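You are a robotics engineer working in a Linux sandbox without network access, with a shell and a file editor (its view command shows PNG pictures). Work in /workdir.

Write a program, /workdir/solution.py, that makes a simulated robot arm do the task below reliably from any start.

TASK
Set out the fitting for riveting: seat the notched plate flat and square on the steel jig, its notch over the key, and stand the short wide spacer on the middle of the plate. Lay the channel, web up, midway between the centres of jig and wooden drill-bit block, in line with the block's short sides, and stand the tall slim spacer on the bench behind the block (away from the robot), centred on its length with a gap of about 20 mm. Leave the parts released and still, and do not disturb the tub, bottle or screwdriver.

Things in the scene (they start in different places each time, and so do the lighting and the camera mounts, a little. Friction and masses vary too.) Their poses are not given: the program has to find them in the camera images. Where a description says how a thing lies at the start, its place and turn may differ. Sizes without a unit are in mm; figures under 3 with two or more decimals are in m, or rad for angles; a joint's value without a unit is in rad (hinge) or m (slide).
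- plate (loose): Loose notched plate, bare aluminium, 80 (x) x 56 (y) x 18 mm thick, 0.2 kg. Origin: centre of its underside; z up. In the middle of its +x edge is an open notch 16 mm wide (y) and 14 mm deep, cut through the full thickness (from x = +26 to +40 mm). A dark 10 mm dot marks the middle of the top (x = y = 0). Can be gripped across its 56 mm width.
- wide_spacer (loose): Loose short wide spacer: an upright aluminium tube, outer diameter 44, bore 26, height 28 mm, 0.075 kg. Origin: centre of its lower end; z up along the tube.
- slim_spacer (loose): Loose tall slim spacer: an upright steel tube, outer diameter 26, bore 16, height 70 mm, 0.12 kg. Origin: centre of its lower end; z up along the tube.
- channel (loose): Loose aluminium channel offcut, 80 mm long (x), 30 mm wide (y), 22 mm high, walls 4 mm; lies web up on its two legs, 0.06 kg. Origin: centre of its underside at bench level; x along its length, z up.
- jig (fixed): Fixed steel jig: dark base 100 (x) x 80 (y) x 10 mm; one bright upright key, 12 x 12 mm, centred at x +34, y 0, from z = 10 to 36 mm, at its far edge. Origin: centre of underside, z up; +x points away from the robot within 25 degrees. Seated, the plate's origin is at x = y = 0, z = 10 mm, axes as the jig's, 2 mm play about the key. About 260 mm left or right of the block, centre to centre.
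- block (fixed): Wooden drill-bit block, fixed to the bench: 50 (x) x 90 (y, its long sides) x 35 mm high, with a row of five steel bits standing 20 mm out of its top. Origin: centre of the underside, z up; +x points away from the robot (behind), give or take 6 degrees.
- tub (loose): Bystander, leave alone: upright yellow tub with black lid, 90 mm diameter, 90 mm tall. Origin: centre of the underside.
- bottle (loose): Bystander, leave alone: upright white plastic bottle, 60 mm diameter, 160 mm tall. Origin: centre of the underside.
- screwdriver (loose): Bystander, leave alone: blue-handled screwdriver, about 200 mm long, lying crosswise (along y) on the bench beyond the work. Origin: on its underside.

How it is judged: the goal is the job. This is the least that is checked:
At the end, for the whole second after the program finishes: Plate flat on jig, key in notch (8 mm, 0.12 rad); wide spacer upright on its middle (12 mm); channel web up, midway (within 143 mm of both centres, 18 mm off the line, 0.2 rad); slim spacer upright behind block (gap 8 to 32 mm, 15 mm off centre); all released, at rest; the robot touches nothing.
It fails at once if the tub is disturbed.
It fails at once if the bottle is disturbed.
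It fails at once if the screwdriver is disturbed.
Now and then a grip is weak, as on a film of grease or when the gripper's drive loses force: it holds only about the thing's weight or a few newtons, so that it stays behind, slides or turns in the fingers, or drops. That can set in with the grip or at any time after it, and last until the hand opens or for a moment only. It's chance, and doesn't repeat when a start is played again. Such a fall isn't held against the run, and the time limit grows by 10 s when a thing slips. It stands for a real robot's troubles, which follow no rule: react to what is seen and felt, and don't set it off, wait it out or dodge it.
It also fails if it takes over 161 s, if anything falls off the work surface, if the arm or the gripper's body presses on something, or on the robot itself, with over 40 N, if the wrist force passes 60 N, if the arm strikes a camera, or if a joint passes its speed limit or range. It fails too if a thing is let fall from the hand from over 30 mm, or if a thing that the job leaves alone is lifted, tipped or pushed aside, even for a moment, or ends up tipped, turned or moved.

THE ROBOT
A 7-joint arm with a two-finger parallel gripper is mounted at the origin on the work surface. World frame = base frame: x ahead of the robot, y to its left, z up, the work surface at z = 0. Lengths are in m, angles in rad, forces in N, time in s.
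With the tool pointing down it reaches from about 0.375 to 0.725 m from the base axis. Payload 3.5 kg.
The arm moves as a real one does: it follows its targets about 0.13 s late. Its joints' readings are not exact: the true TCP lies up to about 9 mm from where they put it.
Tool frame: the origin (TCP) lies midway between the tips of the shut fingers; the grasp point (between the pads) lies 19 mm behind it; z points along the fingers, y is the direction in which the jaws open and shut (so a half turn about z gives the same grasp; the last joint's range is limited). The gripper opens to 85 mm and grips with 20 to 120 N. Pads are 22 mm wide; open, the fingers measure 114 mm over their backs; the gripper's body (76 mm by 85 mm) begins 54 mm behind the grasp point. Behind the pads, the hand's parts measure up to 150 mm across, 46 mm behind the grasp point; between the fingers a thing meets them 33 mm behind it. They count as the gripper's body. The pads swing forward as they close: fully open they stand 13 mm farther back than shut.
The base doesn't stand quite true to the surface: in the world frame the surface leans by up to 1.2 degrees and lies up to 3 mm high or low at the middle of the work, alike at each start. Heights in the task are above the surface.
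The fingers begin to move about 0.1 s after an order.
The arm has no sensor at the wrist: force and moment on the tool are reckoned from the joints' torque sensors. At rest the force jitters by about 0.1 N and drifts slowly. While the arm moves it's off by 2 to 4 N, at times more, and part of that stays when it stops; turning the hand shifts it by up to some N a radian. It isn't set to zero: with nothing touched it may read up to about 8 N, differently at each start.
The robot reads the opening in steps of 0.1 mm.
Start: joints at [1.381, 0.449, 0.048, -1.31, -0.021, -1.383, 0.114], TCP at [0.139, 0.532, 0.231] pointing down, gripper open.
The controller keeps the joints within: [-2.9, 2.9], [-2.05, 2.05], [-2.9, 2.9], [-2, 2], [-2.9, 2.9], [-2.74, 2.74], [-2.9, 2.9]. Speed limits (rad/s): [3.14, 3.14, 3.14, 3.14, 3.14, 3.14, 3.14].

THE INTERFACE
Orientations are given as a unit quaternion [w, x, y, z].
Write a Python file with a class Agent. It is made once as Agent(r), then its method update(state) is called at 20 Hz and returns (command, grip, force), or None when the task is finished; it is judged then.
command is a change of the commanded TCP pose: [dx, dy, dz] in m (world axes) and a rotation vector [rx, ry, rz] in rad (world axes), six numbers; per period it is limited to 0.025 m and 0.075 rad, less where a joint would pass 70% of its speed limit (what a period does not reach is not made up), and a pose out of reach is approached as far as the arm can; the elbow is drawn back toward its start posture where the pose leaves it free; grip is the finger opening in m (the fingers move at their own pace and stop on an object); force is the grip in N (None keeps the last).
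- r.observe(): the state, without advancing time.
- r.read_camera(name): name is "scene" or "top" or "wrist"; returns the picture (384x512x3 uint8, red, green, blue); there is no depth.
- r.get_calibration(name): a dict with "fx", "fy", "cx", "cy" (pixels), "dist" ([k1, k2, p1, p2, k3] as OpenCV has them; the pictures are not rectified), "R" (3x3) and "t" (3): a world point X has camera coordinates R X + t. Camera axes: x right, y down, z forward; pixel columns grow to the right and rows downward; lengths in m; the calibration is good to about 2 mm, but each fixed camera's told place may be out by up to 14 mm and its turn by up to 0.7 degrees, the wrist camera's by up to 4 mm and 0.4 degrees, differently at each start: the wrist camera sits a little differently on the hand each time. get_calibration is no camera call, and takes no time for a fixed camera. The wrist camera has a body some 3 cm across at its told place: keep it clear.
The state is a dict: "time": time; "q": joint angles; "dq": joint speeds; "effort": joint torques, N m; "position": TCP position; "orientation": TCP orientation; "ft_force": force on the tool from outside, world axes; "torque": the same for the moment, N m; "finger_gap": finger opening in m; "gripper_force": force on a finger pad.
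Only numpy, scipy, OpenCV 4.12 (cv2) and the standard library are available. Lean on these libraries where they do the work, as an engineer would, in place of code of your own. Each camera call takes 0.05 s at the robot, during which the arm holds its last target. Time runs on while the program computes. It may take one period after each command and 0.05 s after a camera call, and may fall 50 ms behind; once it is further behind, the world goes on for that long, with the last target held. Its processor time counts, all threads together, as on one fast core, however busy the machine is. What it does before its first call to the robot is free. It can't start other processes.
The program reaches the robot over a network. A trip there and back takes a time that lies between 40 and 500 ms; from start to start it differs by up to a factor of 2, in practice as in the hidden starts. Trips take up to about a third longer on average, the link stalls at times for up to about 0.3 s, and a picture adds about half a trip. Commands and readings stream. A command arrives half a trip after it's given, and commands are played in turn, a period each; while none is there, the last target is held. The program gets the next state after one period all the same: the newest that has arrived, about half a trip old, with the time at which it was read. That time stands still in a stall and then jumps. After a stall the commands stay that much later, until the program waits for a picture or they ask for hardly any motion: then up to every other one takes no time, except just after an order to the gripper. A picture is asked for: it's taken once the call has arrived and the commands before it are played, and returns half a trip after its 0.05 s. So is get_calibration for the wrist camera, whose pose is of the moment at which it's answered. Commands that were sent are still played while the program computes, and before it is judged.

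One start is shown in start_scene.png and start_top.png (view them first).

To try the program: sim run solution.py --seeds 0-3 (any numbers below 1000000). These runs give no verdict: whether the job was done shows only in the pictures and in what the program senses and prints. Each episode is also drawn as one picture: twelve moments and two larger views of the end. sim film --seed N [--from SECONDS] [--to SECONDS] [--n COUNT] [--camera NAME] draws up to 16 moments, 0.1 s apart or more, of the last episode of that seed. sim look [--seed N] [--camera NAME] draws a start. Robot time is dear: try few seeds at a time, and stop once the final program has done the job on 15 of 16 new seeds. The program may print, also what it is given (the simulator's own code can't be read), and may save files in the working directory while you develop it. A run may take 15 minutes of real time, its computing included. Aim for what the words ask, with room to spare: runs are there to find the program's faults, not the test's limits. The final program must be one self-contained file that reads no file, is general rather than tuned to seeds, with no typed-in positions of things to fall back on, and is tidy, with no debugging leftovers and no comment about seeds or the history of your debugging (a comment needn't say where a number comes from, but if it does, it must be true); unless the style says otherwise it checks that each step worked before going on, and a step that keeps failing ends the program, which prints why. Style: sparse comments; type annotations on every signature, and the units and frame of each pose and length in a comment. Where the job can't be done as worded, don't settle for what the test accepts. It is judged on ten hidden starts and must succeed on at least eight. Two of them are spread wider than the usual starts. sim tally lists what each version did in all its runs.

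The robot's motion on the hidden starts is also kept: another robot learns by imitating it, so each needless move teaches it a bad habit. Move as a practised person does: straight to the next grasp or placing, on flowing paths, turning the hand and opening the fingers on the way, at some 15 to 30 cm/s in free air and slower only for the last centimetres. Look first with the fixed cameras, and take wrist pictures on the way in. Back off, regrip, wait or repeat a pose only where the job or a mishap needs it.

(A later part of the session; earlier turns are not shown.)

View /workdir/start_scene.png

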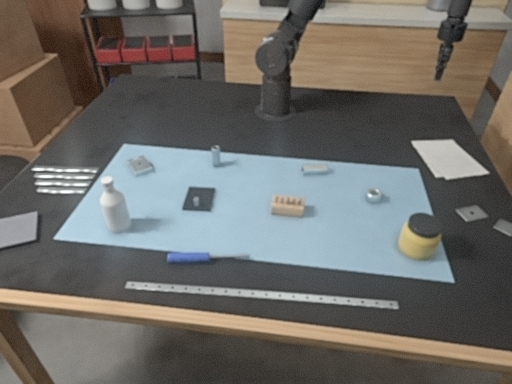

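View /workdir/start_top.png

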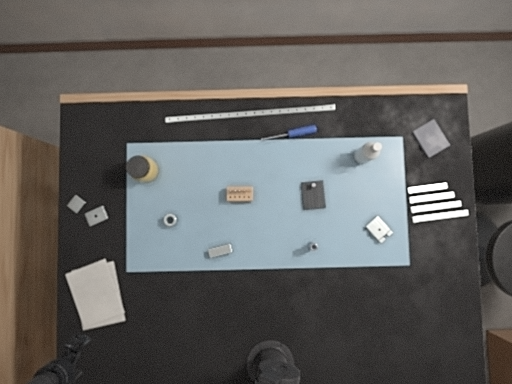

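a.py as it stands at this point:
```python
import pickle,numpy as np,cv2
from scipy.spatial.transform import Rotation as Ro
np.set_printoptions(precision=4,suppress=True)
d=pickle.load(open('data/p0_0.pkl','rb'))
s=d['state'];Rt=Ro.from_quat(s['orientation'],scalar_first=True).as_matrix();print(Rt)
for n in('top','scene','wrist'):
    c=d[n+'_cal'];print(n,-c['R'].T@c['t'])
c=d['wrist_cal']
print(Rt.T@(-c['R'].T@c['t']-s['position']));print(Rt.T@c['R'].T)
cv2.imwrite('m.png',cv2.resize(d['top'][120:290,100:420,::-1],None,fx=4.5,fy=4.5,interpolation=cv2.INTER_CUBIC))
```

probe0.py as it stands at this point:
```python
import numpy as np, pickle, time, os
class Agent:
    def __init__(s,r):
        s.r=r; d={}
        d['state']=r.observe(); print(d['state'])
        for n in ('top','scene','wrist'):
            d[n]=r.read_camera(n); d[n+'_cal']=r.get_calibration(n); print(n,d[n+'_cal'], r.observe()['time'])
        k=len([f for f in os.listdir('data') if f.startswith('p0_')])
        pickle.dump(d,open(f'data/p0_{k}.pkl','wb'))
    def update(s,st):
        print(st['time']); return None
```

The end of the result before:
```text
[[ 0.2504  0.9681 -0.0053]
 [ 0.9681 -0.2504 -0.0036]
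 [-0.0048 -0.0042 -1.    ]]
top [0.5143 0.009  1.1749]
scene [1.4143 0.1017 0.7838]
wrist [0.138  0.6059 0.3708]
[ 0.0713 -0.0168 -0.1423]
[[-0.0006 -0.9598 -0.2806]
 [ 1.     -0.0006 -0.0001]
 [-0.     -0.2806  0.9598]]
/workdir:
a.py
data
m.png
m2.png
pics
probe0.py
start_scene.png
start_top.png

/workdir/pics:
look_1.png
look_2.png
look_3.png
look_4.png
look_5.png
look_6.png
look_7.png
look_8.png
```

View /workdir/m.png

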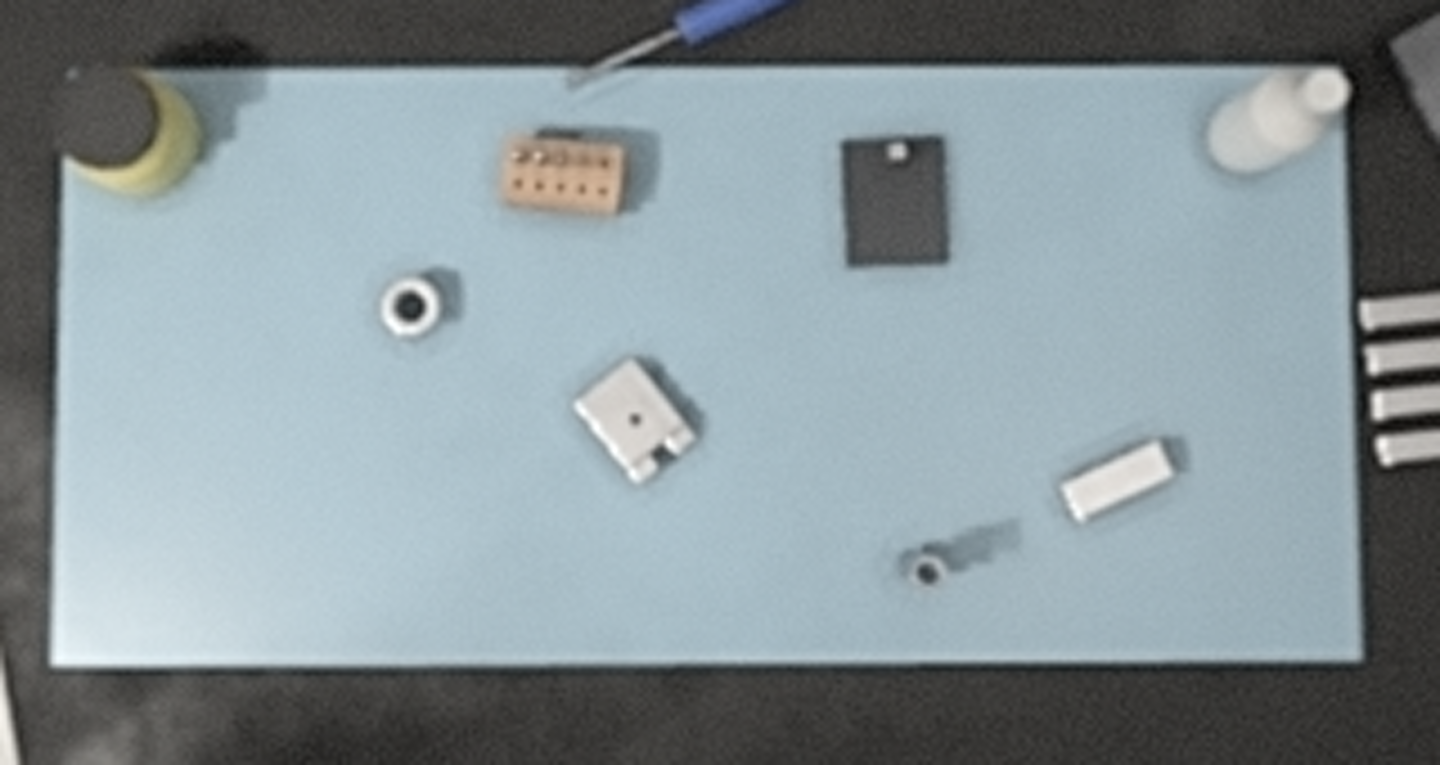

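```bash
cd /workdir; cat > a.py <<'E'
import pickle,numpy as np,cv2
d=pickle.load(open('data/p0_0.pkl','rb'));c=d['top_cal']
for n,(u,v,z) in dict(plate=(635,418,.018),wide=(410,305,.028),slim=(927,571,.07),chan=(1117,479,.022),jig=(895,202,.01),block=(563,172,.035),m1=(52,665,0),m2=(1362,660,0),m3=(1345,68,0)).items():
    p=np.array([[[(u+.5)/4.5-.5+100,(v+.5)/4.5-.5+120]]]);K=np.array([[c['fx'],0,c['cx']],[0,c['fy'],c['cy']],[0,0,1]])
    q=cv2.undistortPoints(p,K,c['dist'])[0,0];r=c['R'].T@np.r_[q,1];o=-c['R'].T@c['t'];print(n,(o+r*(z-o[2])/r[2]).round(4))
E
python3 a.py
```

```text
plate [0.5251 0.0568 0.018 ]
wide [0.6126 0.2258 0.028 ]
slim [ 0.4114 -0.1552  0.07  ]
chan [ 0.4741 -0.3081  0.022 ]
jig [ 0.6894 -0.1456  0.01  ]
block [0.7116 0.1087 0.035 ]
m1 [0.3422 0.5056 0.    ]
m2 [ 0.3321 -0.4992  0.    ]
m3 [ 0.7931 -0.504   0.    ]
```

```bash
cd /workdir; cat > probe1.py <<'E'
import numpy as np, pickle, time, os
from scipy.spatial.transform import Rotation as Ro
def down(yaw,pitch=0): return Ro.from_euler('z',yaw)*Ro.from_euler('y',-pitch)*Ro.from_euler('x',np.pi)
class Agent:
    def __init__(s,r):
        s.r=r; s.log=[]; s.pics=[]; s.st=r.observe(); s.p=s.st['position'].copy(); s.R=Ro.from_quat(s.st['orientation'],scalar_first=True)
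        s.yaw=np.arctan2(*s.R.as_matrix()[1::-1,0]); s.grip=.085; s.g=s.run()
    def move(s,p,yaw,v=.25):
        p=np.array(p);p0=s.p.copy();y0=s.yaw
        n=int(max(np.linalg.norm(p-p0)/v*1.5,abs(yaw-y0)/1.3*1.5,.4)/.05)+1
        for i in range(1,n+1):
            u=i/n;u=u*u*(3-2*u)
            yield from s.step(p0+(p-p0)*u,y0+(yaw-y0)*u)
    def step(s,p,yaw):
        R=down(yaw);c=np.r_[p-s.p,(R*s.R.inv()).as_rotvec()];s.p=p;s.R=R;s.yaw=yaw
        yield c,s.grip,40.
    def wait(s,n):
        for i in range(n): yield np.zeros(6),s.grip,40.
    def pic(s,name):
        yield from s.wait(4)
        a=s.r.observe();im=s.r.read_camera('wrist');b=s.r.observe();c=s.r.get_calibration('wrist')
        s.pics.append(dict(name=name,im=im,a=a,b=b,cal=c,cmd=s.p.copy()))
        print(name,round(b['time'],2),s.p.round(4),b['position'].round(4),b['q'].round(2),b['ft_force'].round(1),b['finger_gap'])
    def run(s):
        yield from s.move([.6126,.2258,.12],.35); yield from s.pic('wide')
        yield from s.move([.69,.1087,.13],0); yield from s.pic('block')
        yield from s.move([.78,.1087,.13],0); yield from s.pic('far')
        yield from s.move([.6894,-.1456,.11],0); yield from s.pic('jig')
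        yield from s.move([.4741,-.3081,.12],-1.1); yield from s.pic('chan')
        yield from s.move([.4114,-.1552,.15],-.3); yield from s.pic('slim')
        yield from s.move([.5251,.0568,.10],-2.5); yield from s.pic('plate')
        yield from s.move([.5251,.0568,.10],-2.9); yield from s.pic('plate2')
        yield from s.move([.5251,.0568,.10],-3.2); yield from s.pic('plate3')
        yield from s.move([.5251,.0568,.10],-2.5); yield from s.pic('plate4')
        yield from s.move([.45,.2,.10],0.);s.grip=0.056; yield from s.wait(10);yield from s.pic('g56')
        s.grip=0.; yield from s.move([.45,.2,.03],0.); yield from s.pic('shut')
        f0=s.st['ft_force'][2]
        for i in range(60):
            yield from s.step(s.p+[0,0,-.00075],0.)
            if s.st['ft_force'][2]-f0>7: break
        yield from s.wait(8)
        yield from s.move([.45,.2,.03],0.)
        pickle.dump(dict(log=s.log,pics=s.pics),open('data/p1.pkl','wb'))
    def update(s,st):
        s.st=st; s.log.append((st,s.p.copy(),s.yaw,s.grip))
        return next(s.g,None)
E
sim run probe1.py --seeds 0-0 --film
```

```text
seed 0: stopped at 28.47 s: the force at the wrist passed 60 N (28.47 s)
  peaks (forces smoothed over 0.04 s; joint_speed as a share of its limit): {'wrist_N': 61.42, 'joint_speed': 0.66}
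  printed:
    wide 3.92 [0.6126 0.2258 0.12  ] [0.6164 0.2262 0.1219] [ 0.45  0.8  -0.03 -1.03  0.02 -1.3   0.08] [ 4.8 -0.5 -4.7] 0.08505
    block 5.41 [0.69   0.1087 0.13  ] [0.6939 0.1085 0.1327] [ 0.23  0.92  0.02 -0.78 -0.02 -1.44  0.25] [ 5.8 -1.8 -4. ] 0.08505
    far 6.6 [0.78   0.1087 0.13  ] [0.7568 0.1124 0.1291] [ 0.14  1.17  0.63 -0.23 -0.6  -1.78  0.26] [ 5.7 -2.2 -4. ] 0.08505
    jig 8.89 [ 0.6894 -0.1456  0.11  ] [ 0.6662 -0.1391  0.1114] [-0.25  0.82  0.27 -1.02 -0.21 -1.32 -0.04] [ 5.7 -0.9 -4.6] 0.08505
    chan 11.23 [ 0.4741 -0.3081  0.12  ] [ 0.4509 -0.3035  0.1215] [-0.42  0.55 -0.1  -1.48  0.05 -1.11  0.56] [ 2.1 -7.3 -5.9] 0.08505
    slim 12.94 [ 0.4114 -0.1552  0.15  ] [ 0.3885 -0.1504  0.1517] [-0.24  0.21  0.01 -1.87 -0.02 -1.05  0.06] [ 6.3 -4.5 -4.1] 0.08505
    plate 16.13 [0.5251 0.0568 0.1   ] [0.5023 0.0624 0.1007] [ 0.35  0.53 -0.18 -1.6   0.11 -1.04  2.62] [-4.3 -4.8 -4.4] 0.08505
    plate2 17.3 [0.5251 0.0568 0.1   ] [0.5022 0.0615 0.1022] [ 0.51  0.61 -0.43 -1.54  0.28 -1.06  2.89] [-4.1 -4.8 -5.3] 0.08505
    plate3 18.4 [0.5251 0.0568 0.1   ] [0.5021 0.0616 0.1015] [ 0.73  0.86 -0.92 -1.43  0.72 -1.2   2.89] [-4.4 -4.6 -4.6] 0.08505
    plate4 19.89 [0.5251 0.0568 0.1   ] [0.5023 0.0614 0.1014] [ 0.62  0.7  -0.63 -1.49  0.44 -1.11  2.38] [-3.6 -5.5 -4. ] 0.08505
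    g56 23.94 [0.45 0.2  0.1 ] [0.4269 0.2046 0.1015] [ 0.54  0.4   0.04 -1.77 -0.03 -0.97  0.57] [ 5.5 -2.4 -4.8] 0.056025
    shut 25.25 [0.45 0.2  0.03] [0.4281 0.2038 0.0319] [ 0.55  0.51  0.02 -1.83 -0.03 -0.8   0.57] [ 5.5 -2.  -5.2] 0.0
seed 0 drawn, picture: /workdir/pics/film_2_0.png
1 run
```

View /workdir/pics/film_2_0.png

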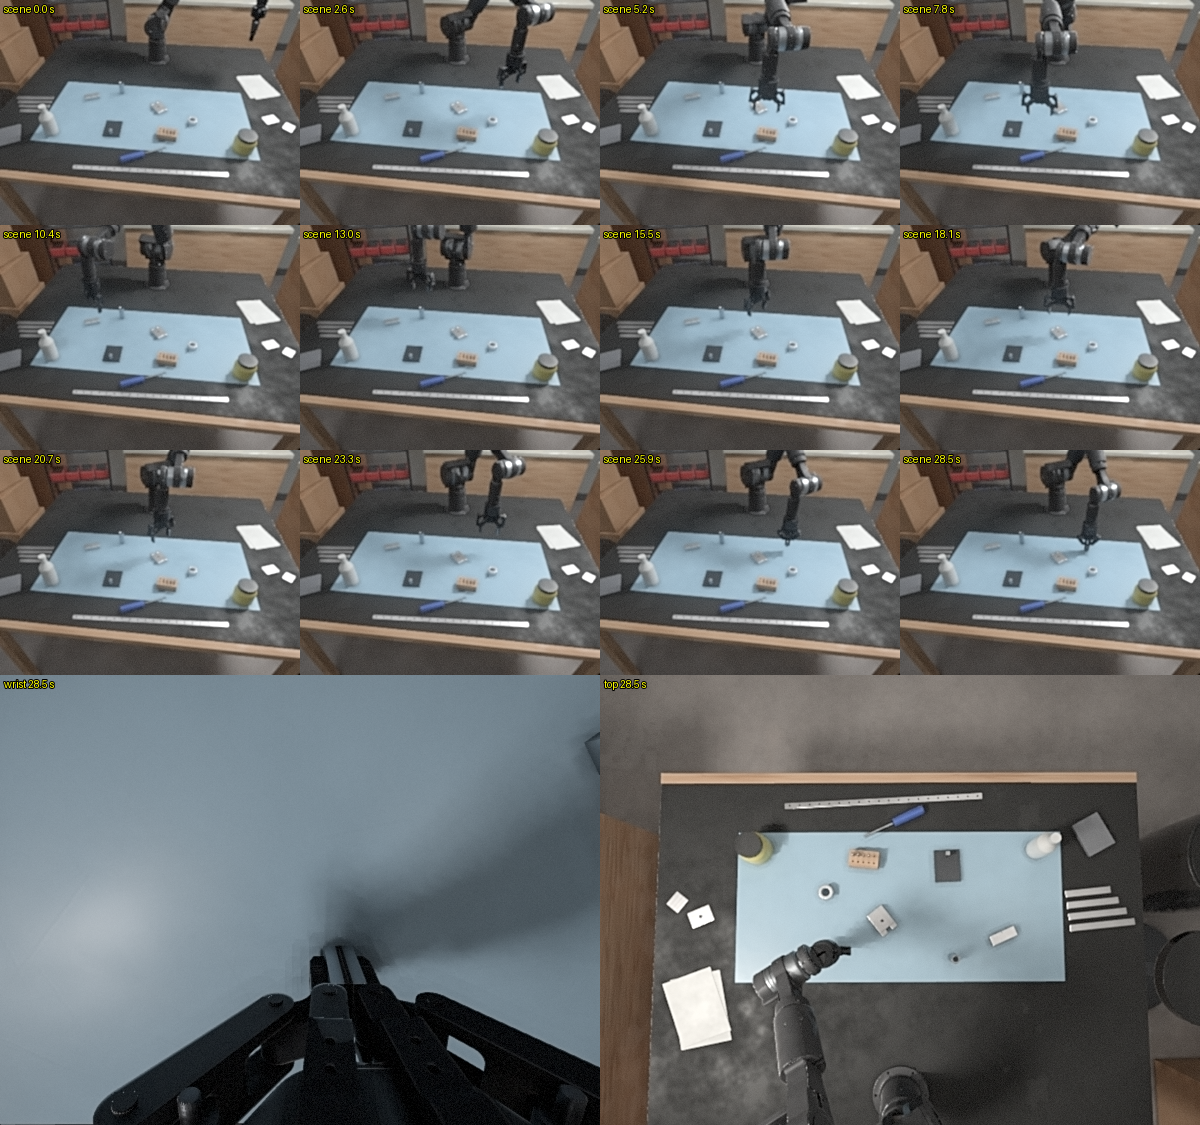

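```bash
cd /workdir; python3 - <<'E'
s=open('probe1.py').read()
a=s.index("    def run(s)");b=s.index("    def update")
s=s[:a]+'''    def save(s): pickle.dump(dict(log=s.log,pics=s.pics),open('data/p1.pkl','wb'))
    def run(s):
        yield from s.move([.6126,.2258,.11],.35); yield from s.pic('wide')
        yield from s.move([.68,.1087,.13],0); yield from s.pic('block')
        yield from s.move([.6794,-.1456,.08],0); yield from s.pic('jig')
        yield from s.move([.4741,-.3081,.11],-1.1); yield from s.pic('chan')
        yield from s.move([.4114,-.1552,.14],-.3); yield from s.pic('slim')
        yield from s.move([.5251,.0568,.10],-2.5); yield from s.pic('plate')
        s.grip=0.
        yield from s.move([.45,.2,.06],0.);yield from s.move([.45,.2,.012],0.); yield from s.pic('shut');s.save()
        f0=s.st['ft_force'][2]
        for i in range(80):
            yield from s.step(s.p+[0,0,-.0003],0.)
            if s.st['ft_force'][2]-f0>6: break
        s.save()
        yield from s.wait(8)
        yield from s.move([.45,.2,.02],0.)
        s.save()
'''+s[b:]
open('probe1.py','w').write(s)
s=open('probe0.py').read().replace("print(d['state'])","").replace("print(n,d[n+'_cal'], r.observe()['time'])","print(r.observe()['time'])")
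open('probe0.py','w').write(s)
E
sim run probe1.py --seeds 0-0; for s in 1 2 3 4 5 6 7 8 9 10 11; do sim run probe0.py --seeds $s-$s | tr '\n' ' '; echo; done
```

```text
seed 0: ran (24.62 s)
  peaks (forces smoothed over 0.04 s; joint_speed as a share of its limit): {'wrist_N': 28.35, 'joint_speed': 0.47}
  printed:
    wide 3.92 [0.6126 0.2258 0.11  ] [0.6164 0.2262 0.1119] [ 0.45  0.81 -0.03 -1.05  0.02 -1.28  0.08] [ 4.8 -0.5 -4.7] 0.08505
    block 5.41 [0.68   0.1087 0.13  ] [0.6836 0.1087 0.1326] [ 0.23  0.89  0.01 -0.83 -0.01 -1.41  0.24] [ 5.8 -1.7 -4.1] 0.08505
    jig 7.65 [ 0.6794 -0.1456  0.08  ] [ 0.6834 -0.1451  0.0825] [-0.16  0.92  0.08 -0.9  -0.07 -1.32 -0.1 ] [ 7.7 -1.3 -5.1] 0.08505
    chan 9.93 [ 0.4741 -0.3081  0.11  ] [ 0.4774 -0.3081  0.1125] [-0.37  0.64 -0.17 -1.38  0.11 -1.13  0.55] [ 3.9 -8.1 -2.5] 0.08505
    slim 11.6 [ 0.4114 -0.1552  0.14  ] [ 0.4153 -0.1546  0.1426] [-0.2   0.29 -0.04 -1.8   0.01 -1.05  0.06] [ 5.9 -3.  -4.6] 0.08505
    plate 14.8 [0.5251 0.0568 0.1   ] [0.5286 0.0574 0.1015] [ 0.35  0.59 -0.22 -1.5   0.14 -1.07  2.61] [-3.  -6.  -4.9] 0.08505
    shut 18.85 [0.45  0.2   0.012] [0.4524 0.1994 0.0142] [ 0.4   0.55  0.17 -1.82 -0.13 -0.78  0.64] [ 6.1 -2.5 -4.8] 0.0
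seed 0 drawn, picture: /workdir/pics/film_3_0.png
1 run
seed 1: ran (2.15 s)   peaks (forces smoothed over 0.04 s; joint_speed as a share of its limit): {'wrist_N': 0.1, 'joint_speed': 0.0}   printed:     0.175     0.4167     0.7833     0.7833 1 run 
seed 2: ran (2.21 s)   peaks (forces smoothed over 0.04 s; joint_speed as a share of its limit): {'wrist_N': 0.1, 'joint_speed': 0.0}   printed:     0.1917     0.45     0.8417     0.8417 1 run 
seed 3: ran (2.27 s)   peaks (forces smoothed over 0.04 s; joint_speed as a share of its limit): {'wrist_N': 0.1, 'joint_speed': 0.0}   printed:     0.1917     0.4667     0.8917     0.8917 1 run 
seed 4: ran (2.32 s)   peaks (forces smoothed over 0.04 s; joint_speed as a share of its limit): {'wrist_N': 0.1, 'joint_speed': 0.0}   printed:     0.2083     0.5     0.9417     0.9417 1 run 
seed 5: ran (1.95 s)   peaks (forces smoothed over 0.04 s; joint_speed as a share of its limit): {'wrist_N': 0.1, 'joint_speed': 0.0}   printed:     0.1417     0.3333     0.6083     0.6083 1 run 
seed 6: ran (2.01 s)   peaks (forces smoothed over 0.04 s; joint_speed as a share of its limit): {'wrist_N': 0.1, 'joint_speed': 0.0}   printed:     0.15     0.35     0.6583     0.6583 1 run 
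seed 7: ran (2.02 s)   peaks (forces smoothed over 0.04 s; joint_speed as a share of its limit): {'wrist_N': 0.1, 'joint_speed': 0.0}   printed:     0.15     0.3583     0.6667     0.6667 1 run 
seed 8: ran (2.21 s)   peaks (forces smoothed over 0.04 s; joint_speed as a share of its limit): {'wrist_N': 0.1, 'joint_speed': 0.0}   printed:     0.2     0.4583     0.8417     0.8417 1 run 
seed 9: ran (2.03 s)   peaks (forces smoothed over 0.04 s; joint_speed as a share of its limit): {'wrist_N': 0.1, 'joint_speed': 0.0}   printed:     0.1583     0.3667     0.6833     0.6833 1 run 
seed 10: ran (2.06 s)   peaks (forces smoothed over 0.04 s; joint_speed as a share of its limit): {'wrist_N': 0.1, 'joint_speed': 0.0}   printed:     0.1583     0.3833     0.7083     0.7083 1 run 
seed 11: ran (1.95 s)   peaks (forces smoothed over 0.04 s; joint_speed as a share of its limit): {'wrist_N': 0.1, 'joint_speed': 0.0}   printed:     0.1417     0.3333     0.6083     0.6083 1 run
```

```bash
cd /workdir; cat > a.py <<'E'
import pickle,numpy as np,cv2
from scipy.spatial.transform import Rotation as Ro
np.set_printoptions(precision=4,suppress=True,linewidth=170)
d=pickle.load(open('data/p1.pkl','rb'))
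for p in d['pics']:
    s=p['b'];Rt=Ro.from_quat(s['orientation'],scalar_first=True).as_matrix();c=p['cal']
    print(p['name'],Rt.T@(-c['R'].T@c['t']-s['position']),Ro.from_matrix(Rt.T@c['R'].T).as_rotvec(),p['a']['time'],p['b']['time'],p['a']['position']-s['position'],Rt[:,2])
for st,p,y,g in d['log'][-75:-5]: print(round(st['time'],3),p[2].round(4),st['position'],st['ft_force'].round(1))
for st,p,y,g in d['log'][:80:3]: print(round(st['time'],3),p,st['position'],st['ft_force'].round(1))
ims=[p['im'][:,:,::-1] for p in d['pics']]
cv2.imwrite('m.png',np.vstack([np.hstack(ims[i:i+3]) for i in (0,3)]))
for k in range(12):
    e=pickle.load(open(f'data/p0_{k}.pkl','rb'));s=e['state'];c=e['wrist_cal'];Rt=Ro.from_quat(s['orientation'],scalar_first=True).as_matrix()
    print(k,s['position'],Rt.T@(-c['R'].T@c['t']-s['position']),c['fx'],c['cx'],c['cy'],c['dist'][0])
E
python3 a.py
```

View /workdir/m.png

```text
wide [ 0.0714 -0.0167 -0.1422] [-0.2233 -0.2232  1.5599] 3.625 3.9167 [-0.0016  0.0002  0.0009] [ 0.0055 -0.0024 -1.    ]
block [ 0.0713 -0.0172 -0.1422] [-0.2234 -0.223   1.5593] 5.125 5.4083 [-0.0018 -0.0001  0.0003] [ 0.0051 -0.0039 -1.    ]
jig [ 0.0713 -0.0166 -0.1422] [-0.2235 -0.2235  1.5603] 7.3583 7.65 [-0.0005  0.0017  0.0008] [ 0.0057 -0.0041 -1.    ]
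chan [ 0.0713 -0.017  -0.1423] [-0.2231 -0.2231  1.5592] 9.6167 9.925 [ 0.0017  0.0015 -0.0005] [-0.0019 -0.0058 -1.    ]
slim [ 0.0713 -0.0162 -0.1423] [-0.2232 -0.2231  1.5609] 11.325 11.6 [ 0.0014 -0.0032 -0.0001] [ 0.0033 -0.0054 -1.    ]
plate [ 0.0718 -0.0178 -0.1426] [-0.2234 -0.2244  1.5615] 14.5 14.8 [-0.0014 -0.0013  0.0015] [-0.0076 -0.0001 -1.    ]
shut [ 0.0718 -0.017  -0.1426] [-0.2219 -0.2232  1.5601] 18.5083 18.85 [0.0008 0.0012 0.0107] [ 0.0033 -0.0056 -1.    ]
19.45 0.0093 [0.4535 0.1999 0.0134] [ 6.2 -2.4 -5.1]
19.5 0.009 [0.4535 0.1999 0.0131] [ 6.4 -1.8 -4.9]
19.55 0.0087 [0.4535 0.1999 0.0128] [ 7.1 -1.  -4. ]
19.6 0.0084 [0.4535 0.1999 0.0125] [ 7.4 -0.6 -4.1]
19.65 0.0081 [0.4535 0.2    0.0122] [ 6.7 -0.4 -2.7]
19.7 0.0078 [0.4535 0.2    0.0119] [ 6.3 -1.5 -2.8]
19.75 0.0075 [0.4535 0.2    0.0116] [ 6.2 -1.  -3.1]
19.792 0.0072 [0.4535 0.2    0.0114] [ 5.9 -1.7 -3.2]
19.85 0.0069 [0.4535 0.2    0.0111] [ 5.7 -1.9 -3.8]
19.9 0.0066 [0.4535 0.2    0.0108] [ 6.2 -1.6 -3.6]
19.95 0.0063 [0.4535 0.2    0.0105] [ 5.4 -1.8 -3.5]
20.0 0.006 [0.4535 0.2    0.0102] [ 5.8 -1.1 -3.2]
20.05 0.0057 [0.4535 0.2    0.0099] [ 5.7 -0.7 -3.2]
20.092 0.0054 [0.4535 0.2    0.0096] [ 6.3  0.1 -3.6]
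20.15 0.0051 [0.4535 0.2    0.0093] [ 6.1 -0.6 -3.5]
20.2 0.0048 [0.4535 0.2    0.009 ] [ 6.1 -0.9 -3.9]
20.25 0.0045 [0.4535 0.2    0.0087] [ 5.8 -1.6 -4.8]
20.3 0.0042 [0.4535 0.2    0.0084] [ 5.6 -1.9 -4.1]
20.342 0.0039 [0.4535 0.2    0.0081] [ 5.8 -2.8 -4.1]
20.4 0.0036 [0.4535 0.2    0.0078] [ 6.  -3.1 -3.7]
20.45 0.0033 [0.4535 0.2    0.0075] [ 6.9 -2.8 -5. ]
20.5 0.003 [0.4535 0.2    0.0072] [ 7.5 -2.7 -4.9]
20.55 0.0027 [0.4535 0.2    0.0069] [ 7.9 -3.  -4.9]
20.6 0.0024 [0.4535 0.2    0.0066] [ 7.3 -1.9 -4.2]
20.65 0.0021 [0.4535 0.2    0.0063] [ 7.8 -2.2 -5.2]
20.7 0.0018 [0.4535 0.2    0.006 ] [ 7.2 -1.8 -5. ]
20.75 0.0015 [0.4535 0.2    0.0057] [ 6.6 -1.6 -3.4]
20.792 0.0012 [0.4535 0.2    0.0054] [ 6.5 -1.4 -3.4]
20.85 0.0009 [0.4535 0.2    0.0051] [ 6.  -2.3 -3.3]
20.892 0.0006 [0.4535 0.2    0.0048] [ 5.3 -2.1 -4.2]
20.95 0.0003 [0.4535 0.2    0.0045] [ 5.4 -1.5 -5. ]
21.0 -0.0 [0.4535 0.2    0.0042] [ 5.4 -1.5 -3.8]
21.042 -0.0003 [0.4535 0.2    0.0039] [ 5.5 -2.1 -4.3]
21.092 -0.0006 [0.4535 0.2    0.0036] [ 5.7 -2.3 -4. ]
21.15 -0.0009 [0.4535 0.2    0.0033] [ 5.7 -2.1 -3.7]
21.2 -0.0012 [0.4535 0.2    0.003 ] [ 4.9 -1.6 -3. ]
21.242 -0.0015 [0.4535 0.2    0.0027] [ 5.4 -1.9 -2.6]
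21.292 -0.0018 [0.4535 0.2    0.0024] [ 5.2 -0.7 -3.7]
21.35 -0.0021 [0.4535 0.2    0.0021] [ 5.  -1.3 -2.5]
21.4 -0.0024 [0.4535 0.2    0.0018] [ 5.9 -1.2 -2.7]
21.45 -0.0027 [0.4535 0.2    0.0015] [ 5.3  0.1 -4.2]
21.5 -0.003 [0.4535 0.2    0.0012] [ 5.9 -0.3 -4.5]
21.542 -0.0033 [0.4535 0.2    0.0009] [ 5.9 -0.6 -5. ]
21.6 -0.0036 [0.4535 0.2    0.0006] [ 6.5 -1.4 -5.4]
21.65 -0.0039 [0.4535 0.2    0.0003] [ 6.1 -1.2 -5.6]
21.7 -0.0042 [ 0.4535  0.2    -0.    ] [ 5.9 -1.5 -5.5]
21.75 -0.0045 [ 0.4535  0.2    -0.0003] [ 6.7  0.2 -5.2]
21.8 -0.0048 [ 0.4535  0.2    -0.0006] [ 6.8 -0.3 -4.5]
21.85 -0.0051 [ 0.4535  0.2    -0.0009] [ 6.7 -0.8 -4. ]
21.892 -0.0054 [ 0.4535  0.2    -0.0012] [ 6.5 -2.  -4. ]
21.95 -0.0057 [ 0.4535  0.2    -0.0015] [ 5.7 -1.4 -4.1]
22.0 -0.006 [ 0.4535  0.2    -0.0018] [ 5.3 -1.5 -4. ]
22.05 -0.0063 [ 0.4535  0.2    -0.0021] [ 5.  -1.1 -3.4]
22.092 -0.0066 [ 0.4535  0.2    -0.0024] [ 5.3 -1.4 -3.9]
22.15 -0.0069 [ 0.4535  0.2    -0.0027] [ 5.8 -1.6 -4.3]
22.192 -0.0072 [ 0.4535  0.2    -0.0029] [ 5.9 -1.6 -3.4]
22.25 -0.0075 [ 0.4535  0.2    -0.003 ] [ 3.6 -1.7  1.5]
22.3 -0.0078 [ 0.4535  0.2    -0.0031] [ 2.5 -1.7  5.6]
22.342 -0.0078 [ 0.4535  0.2    -0.0031] [ 1.7 -1.8  8.3]
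22.4 -0.0078 [ 0.4536  0.2    -0.0032] [ 0.2 -1.5 12.5]
22.45 -0.0078 [ 0.4536  0.2    -0.0032] [-0.6 -1.7 16. ]
22.5 -0.0078 [ 0.4536  0.2    -0.0032] [-1.6 -1.9 19.1]
22.55 -0.0078 [ 0.4536  0.2    -0.0033] [-2.4 -2.2 20.9]
22.6 -0.0078 [ 0.4536  0.2    -0.0033] [-2.7 -2.3 21.6]
22.65 -0.0078 [ 0.4536  0.2    -0.0033] [-2.7 -2.5 21.7]
22.7 -0.0078 [ 0.4536  0.2    -0.0033] [-2.8 -2.5 21.6]
22.742 -0.0068 [ 0.4536  0.2    -0.0033] [-2.8 -2.6 21.7]
22.792 -0.0043 [ 0.4536  0.2    -0.0033] [-2.9 -2.4 21.9]
22.85 -0.0006 [ 0.4536  0.2    -0.0033] [-3.  -2.4 22.1]
22.9 0.0038 [ 0.4536  0.2    -0.0033] [-3.1 -2.4 22.3]
0.0 [0.1357 0.5321 0.2288] [0.1357 0.5321 0.2288] [ 2.3  2.3 -3.7]
0.067 [0.1382 0.5305 0.2281] [0.1357 0.5321 0.2288] [ 2.8  2.  -3.7]
0.217 [0.1456 0.5258 0.2263] [0.1365 0.5323 0.2287] [ 0.6  1.8 -4.6]
0.375 [0.1573 0.5183 0.2234] [0.1408 0.5302 0.2288] [ 1.1  3.1 -4.3]
0.525 [0.1729 0.5082 0.2195] [0.1505 0.5247 0.2277] [ 1.   2.4 -4.1]
0.675 [0.192  0.496  0.2148] [0.1634 0.5166 0.225 ] [ 0.4  3.4 -6.1]
0.817 [0.214  0.4818 0.2093] [0.1789 0.5067 0.2213] [ 1.8  4.2 -3.1]
0.975 [0.2387 0.466  0.2031] [0.1996 0.4934 0.2163] [ 2.3  3.3 -3.5]
1.125 [0.2654 0.4488 0.1965] [0.2209 0.4798 0.211 ] [ 2.8  3.  -3.5]
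1.275 [0.2938 0.4306 0.1894] [0.2457 0.4639 0.2053] [ 2.2  2.4 -2.9]
1.425 [0.3234 0.4116 0.182 ] [0.2727 0.4467 0.2   ] [ 3.3  2.6 -3.7]
1.575 [0.3537 0.3921 0.1745] [0.3011 0.4282 0.193 ] [ 2.9  2.3 -3.3]
1.717 [0.3843 0.3724 0.1668] [0.3288 0.4099 0.1858] [ 4.3  3.  -5.5]
1.875 [0.4148 0.3528 0.1593] [0.3595 0.3876 0.1767] [ 4.3  2.2 -5.4]
2.025 [0.4447 0.3336 0.1518] [0.3899 0.3681 0.1692] [ 5.3  2.8 -6.3]
2.175 [0.4735 0.3151 0.1446] [0.4202 0.3487 0.1616] [ 3.7  1.7 -4.9]
2.325 [0.5009 0.2976 0.1378] [0.4498 0.3296 0.1543] [ 4.   0.4 -5.3]
2.475 [0.5263 0.2813 0.1315] [0.4796 0.3107 0.1474] [ 4.7  0.3 -5.2]
2.625 [0.5492 0.2665 0.1258] [0.5072 0.2921 0.1408] [ 3.8  0.2 -5.7]
2.775 [0.5694 0.2536 0.1208] [0.5325 0.275  0.1344] [ 3.6  1.7 -4.3]
2.925 [0.5862 0.2428 0.1166] [0.555  0.2604 0.1288] [ 5.5  0.2 -5.5]
3.075 [0.5992 0.2344 0.1133] [0.5748 0.248  0.1239] [ 5.2  0.1 -4.7]
3.225 [0.6081 0.2287 0.1111] [0.5912 0.2395 0.1193] [ 5.  -0.6 -1.9]
3.375 [0.6123 0.226  0.1101] [0.6036 0.2328 0.1158] [ 5.6  0.  -4.2]
3.525 [0.6126 0.2258 0.11  ] [0.6118 0.2281 0.1136] [ 5.3  0.9 -4.7]
4.125 [0.6133 0.2246 0.1102] [0.6163 0.226  0.1117] [ 5.2 -0.7 -4.2]
4.275 [0.622  0.2094 0.1128] [0.6161 0.2258 0.1118] [ 6.   0.1 -4.6]
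0 [0.1357 0.5321 0.2288] [ 0.0713 -0.0168 -0.1423] 278.0102591849772 249.39302360554655 193.56892868774312 -0.002669648443487617
1 [0.1357 0.5321 0.2288] [ 0.0713 -0.0168 -0.1423] 278.0102591849772 249.39302360554655 193.56892868774312 -0.002669648443487617
2 [0.1357 0.5321 0.2288] [ 0.0713 -0.0168 -0.1423] 278.0102591849772 249.39302360554655 193.56892868774312 -0.002669648443487617
3 [0.1357 0.5321 0.2288] [ 0.0713 -0.0168 -0.1423] 278.0102591849772 249.39302360554655 193.56892868774312 -0.002669648443487617
4 [0.1357 0.5321 0.2288] [ 0.0713 -0.0168 -0.1423] 278.0102591849772 249.39302360554655 193.56892868774312 -0.002669648443487617
5 [0.1357 0.5321 0.2288] [ 0.0713 -0.0168 -0.1423] 278.0102591849772 249.39302360554655 193.56892868774312 -0.002669648443487617
6 [0.1357 0.5321 0.2288] [ 0.0713 -0.0168 -0.1423] 278.0102591849772 249.39302360554655 193.56892868774312 -0.002669648443487617
7 [0.1357 0.5321 0.2288] [ 0.0713 -0.0168 -0.1423] 278.0102591849772 249.39302360554655 193.56892868774312 -0.002669648443487617
8 [0.1357 0.5321 0.2288] [ 0.0713 -0.0168 -0.1423] 278.0102591849772 249.39302360554655 193.56892868774312 -0.002669648443487617
9 [0.1357 0.5322 0.2288] [ 0.0713 -0.0168 -0.1423] 278.0102591849772 249.39302360554655 193.56892868774312 -0.002669648443487617
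10 [0.1357 0.5321 0.2288] [ 0.0713 -0.0168 -0.1423] 278.0102591849772 249.39302360554655 193.56892868774312 -0.002669648443487617
11 [0.1357 0.5321 0.2288] [ 0.0713 -0.0168 -0.1423] 278.0102591849772 249.39302360554655 193.56892868774312 -0.002669648443487617
```

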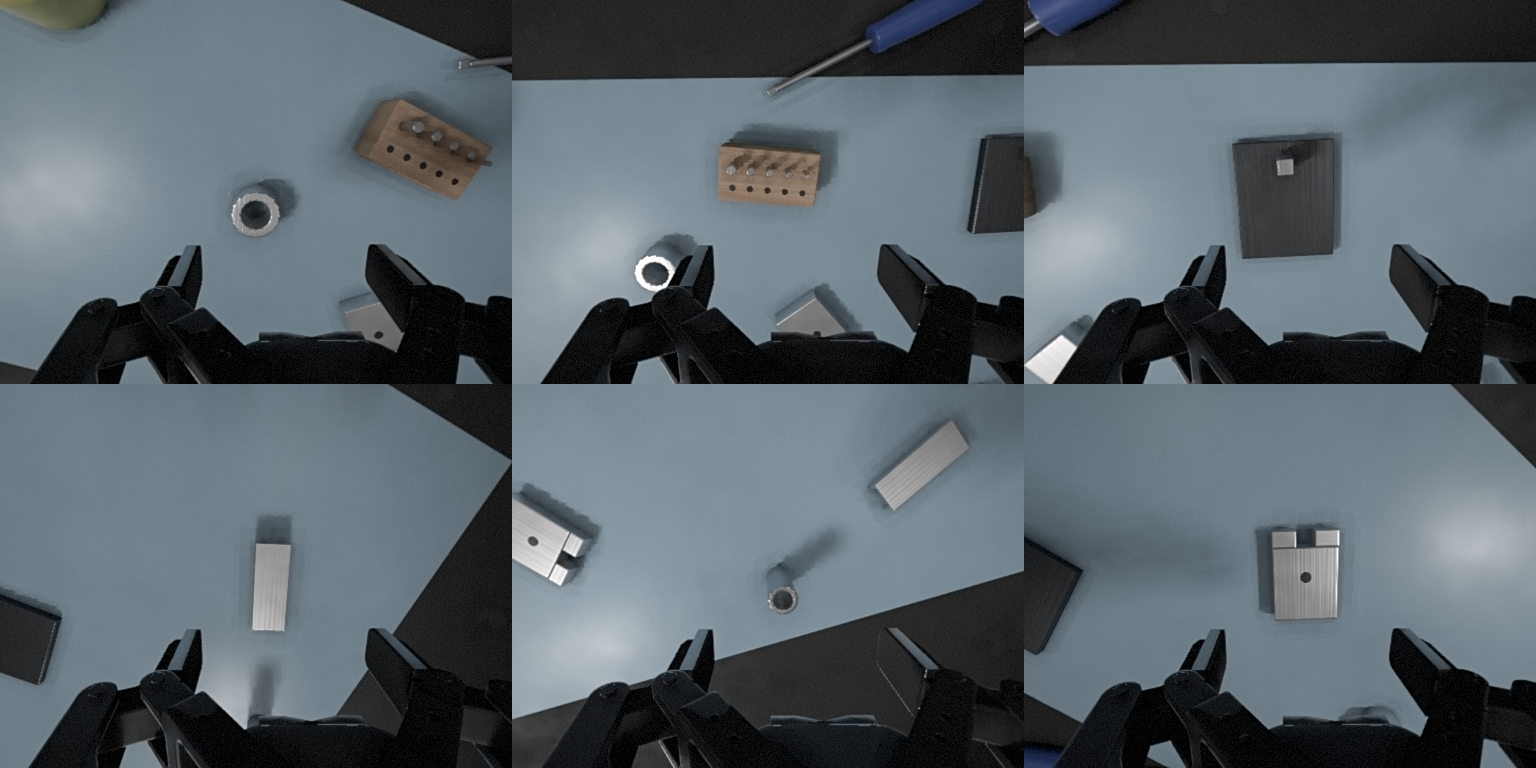

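```bash
cd /workdir; cat > a.py <<'E'
import pickle,numpy as np,cv2
d=pickle.load(open('data/p1.pkl','rb'))
rows=[]
for p,(u,v) in zip(d['pics'],[(255,210),(258,175),(260,195),(272,200),(270,205),(280,190)]):
    im=p['im'].astype(np.float32);k=np.median(im[50:240,:,0]/(im[50:240,:,2]+1));print(k)
    g=np.clip((im[...,0]-k*im[...,2])*3+60,0,255)
    c=np.s_[v-64:v+64,u-64:u+64]
    rows.append(np.vstack([cv2.resize(im[c][...,::-1],None,fx=3,fy=3,interpolation=cv2.INTER_NEAREST),cv2.resize(np.dstack([g[c]]*3),None,fx=3,fy=3,interpolation=cv2.INTER_NEAREST)]))
cv2.imwrite('m.png',np.vstack([np.hstack(rows[:3]),np.hstack(rows[3:])]))
o=[]
for i in range(12):
    im=pickle.load(open(f'data/p0_{i}.pkl','rb'))['top'].astype(np.float32)[100:290,90:430]
    k=np.median(im[50:150,60:280,0]/im[50:150,60:280,2]);print(k,np.median(im[50:150,60:280].reshape(-1,3),0))
    g=np.clip((im[...,0]-k*im[...,2])*3+60,0,255)
    o.append(np.hstack([im[...,::-1],np.dstack([g]*3)]))
cv2.imwrite('m2.png',cv2.resize(np.vstack([np.hstack(o[i:i+2]) for i in range(0,12,2)]),None,fx=1.4,fy=1.4))
E
python3 a.py
```

View /workdir/m.png

View /workdir/m2.png

```text
0.81294966
0.81578946
0.81294966
0.8055556
0.8116883
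0.80985916
0.8484849 [166. 186. 195.]
0.85142857 [167. 187. 194.]
0.840796 [161. 181. 191.]
0.84102565 [160. 181. 190.]
0.8516746 [170. 191. 200.]
0.83602226 [160. 181. 191.]
0.84761906 [161. 180. 189.]
0.8342246 [160. 180. 191.]
0.8469388 [163. 185. 193.]
0.8636364 [160. 179. 185.]
0.8484849 [168. 188. 197.]
0.85784316 [173. 195. 202.]
[ WARN:0@0.103] global loadsave.cpp:1063 imwrite_ Unsupported depth image for selected encoder is fallbacked to CV_8U.
```

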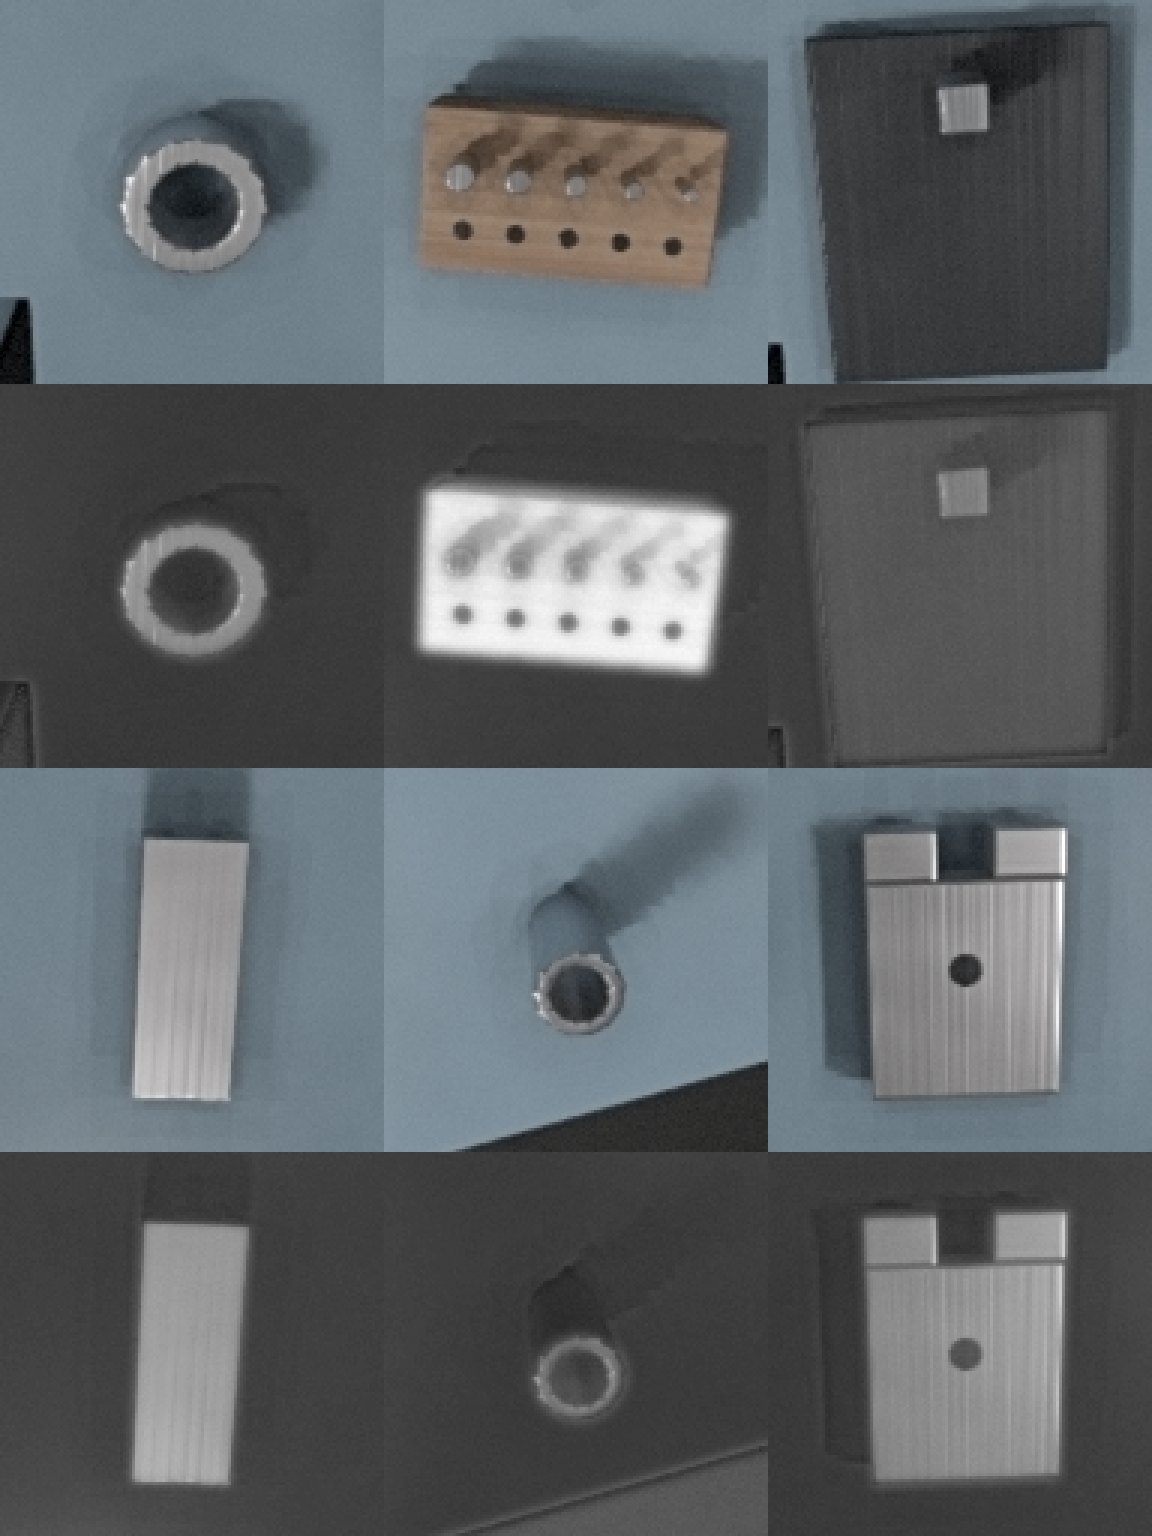

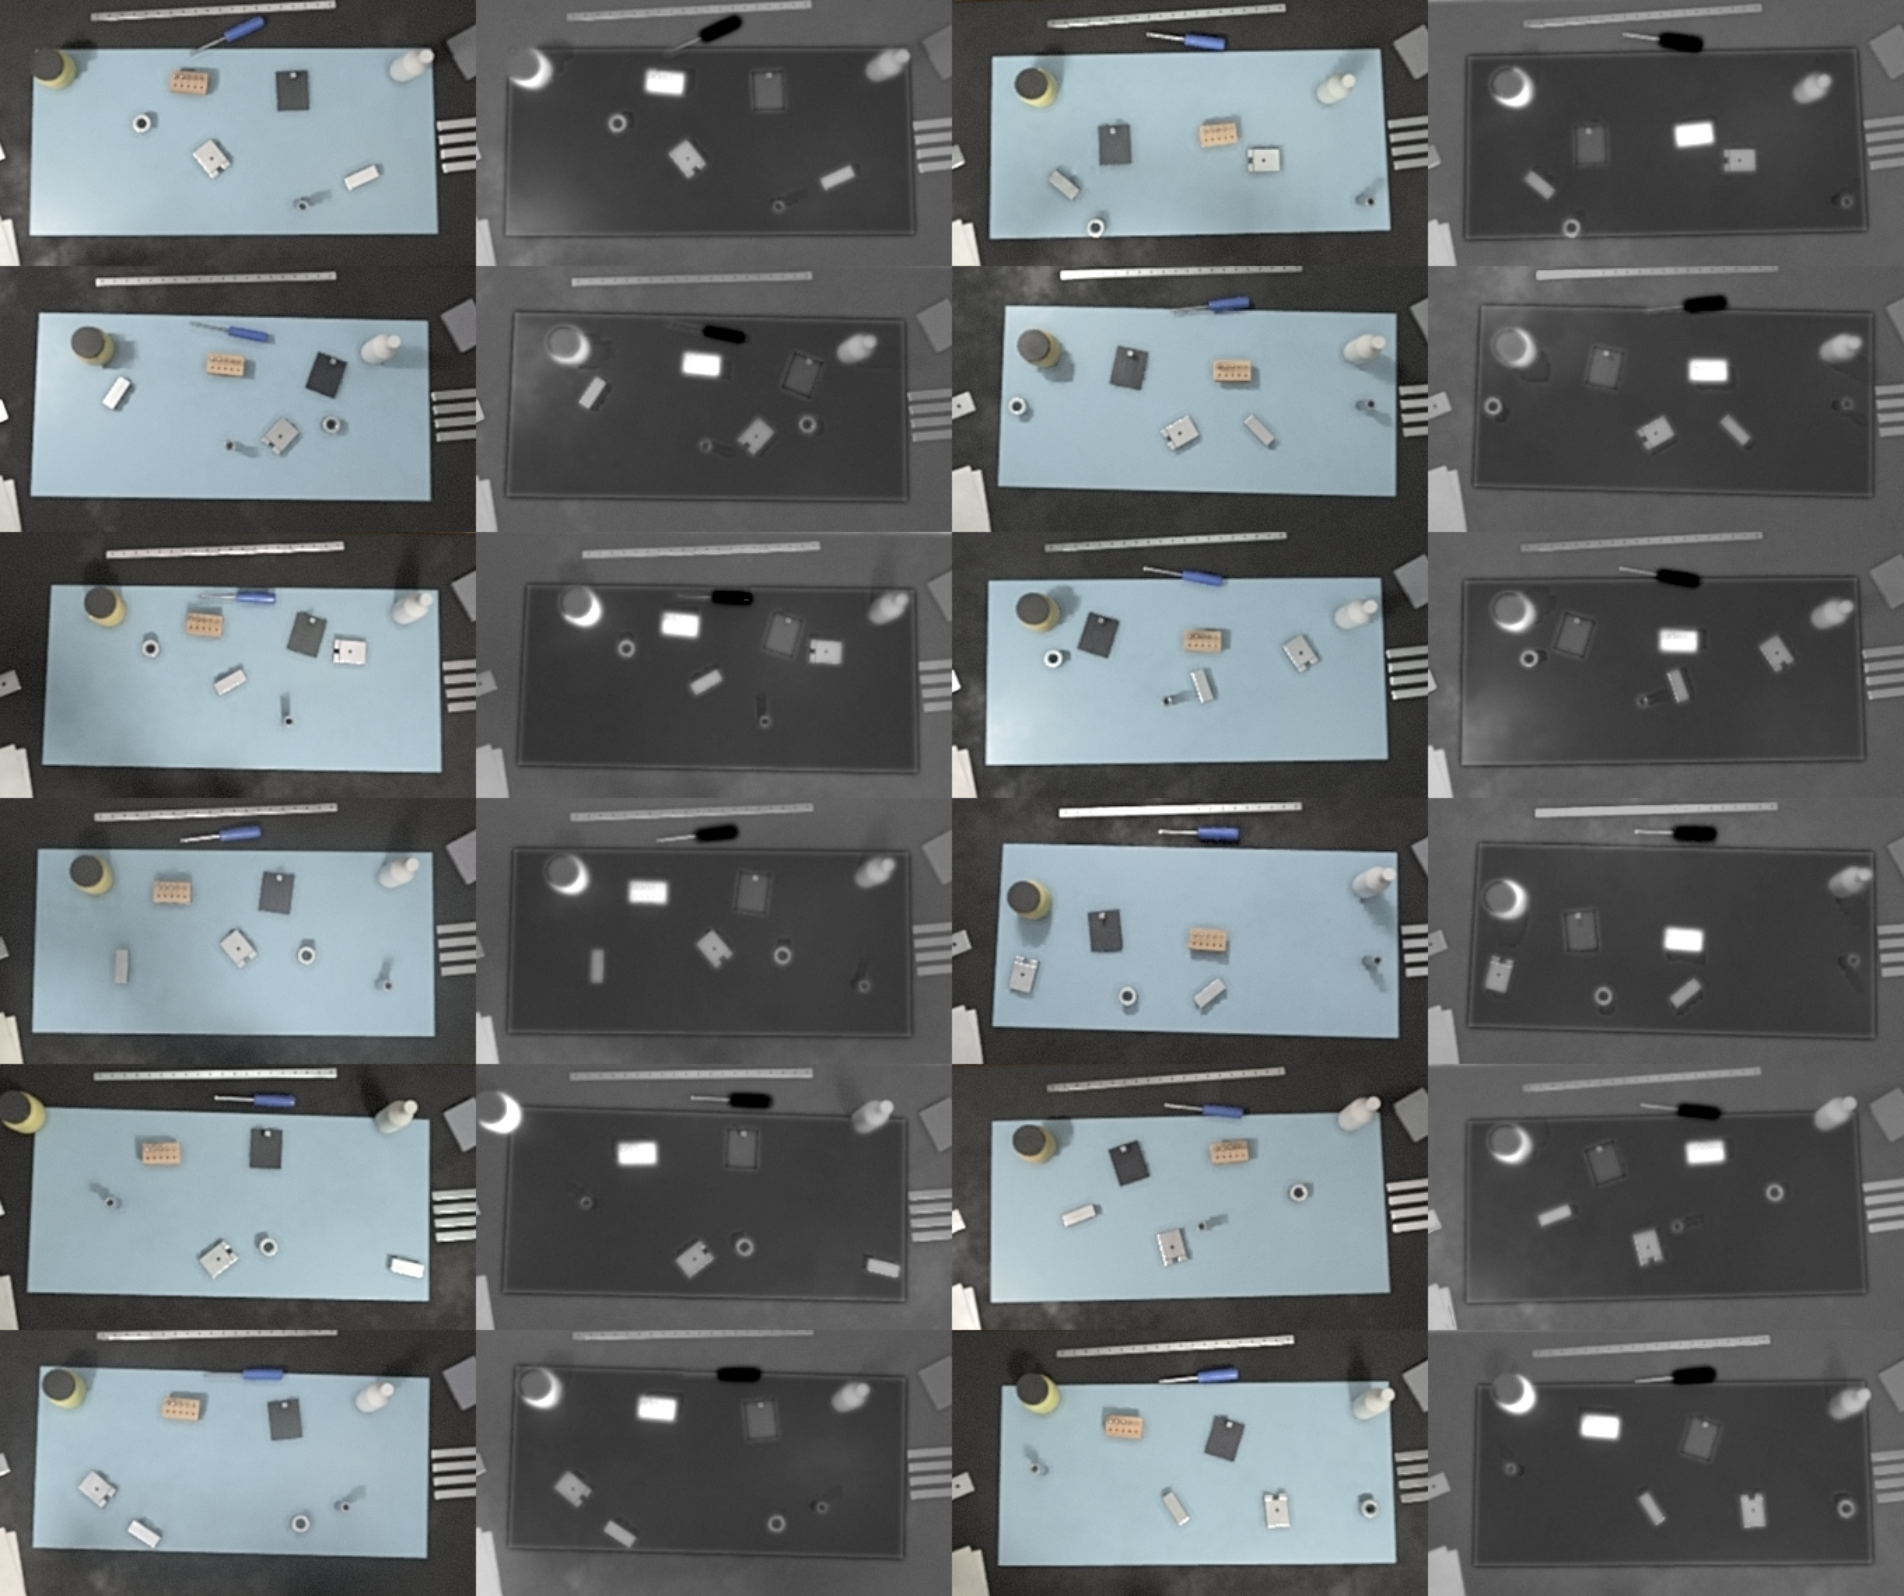

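```bash
cd /workdir; cat > kin.py <<'E'
import pickle,numpy as np
from scipy.spatial.transform import Rotation as Ro
from scipy.optimize import least_squares
np.set_printoptions(precision=4,suppress=True,linewidth=170)
d=pickle.load(open('data/p1.pkl','rb'))
S=[l[0] for l in d['log'][::4]]
Q=np.array([s['q'] for s in S]);P=np.array([s['position'] for s in S]);RR=Ro.from_quat([s['orientation'] for s in S],scalar_first=True)
import itertools
best=[]
for sg in itertools.product([1,-1],repeat=5):
    sg=(1,1)+sg
    R=Ro.identity(len(Q));Rs=[]
    for i,a in enumerate('zyzyzyz'):
        R=R*Ro.from_euler(a,Q[:,i]*sg[i]);Rs.append(R)
    D=R.inv()*RR;best.append(((D*D.mean().inv()).magnitude().max(),sg,D.mean().as_rotvec(),Rs))
best.sort(key=lambda b:b[0]);print([b[:3] for b in best[:2]])
Rs=best[0][3]
A=np.concatenate([np.tile(np.eye(3),(len(Q),1,1))]+[R.as_matrix() for R in Rs],2).reshape(-1,24)
x=np.linalg.lstsq(A,P.ravel(),rcond=1e-6)[0];print(x.reshape(-1,3),np.abs(A@x-P.ravel()).max())
E
python3 kin.py
```

```text
[(np.float64(1.0181139464996133e-15), (1, 1, 1, -1, 1, -1, 1), array([-0.    ,  0.    , -3.1416])), (np.float64(0.2966500668708979), (1, 1, 1, -1, -1, -1, 1), array([-0.002 , -0.0374,  3.1305]))]
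[[ 0.     -0.      0.1239]
 [-0.      0.0354  0.1239]
 [ 0.      0.0354  0.2079]
 [-0.     -0.034   0.2079]
 [ 0.     -0.034   0.1848]
 [-0.     -0.0284  0.1848]
 [-0.     -0.0284  0.1604]
 [-0.     -0.      0.1604]] 8.881784197001252e-16
```

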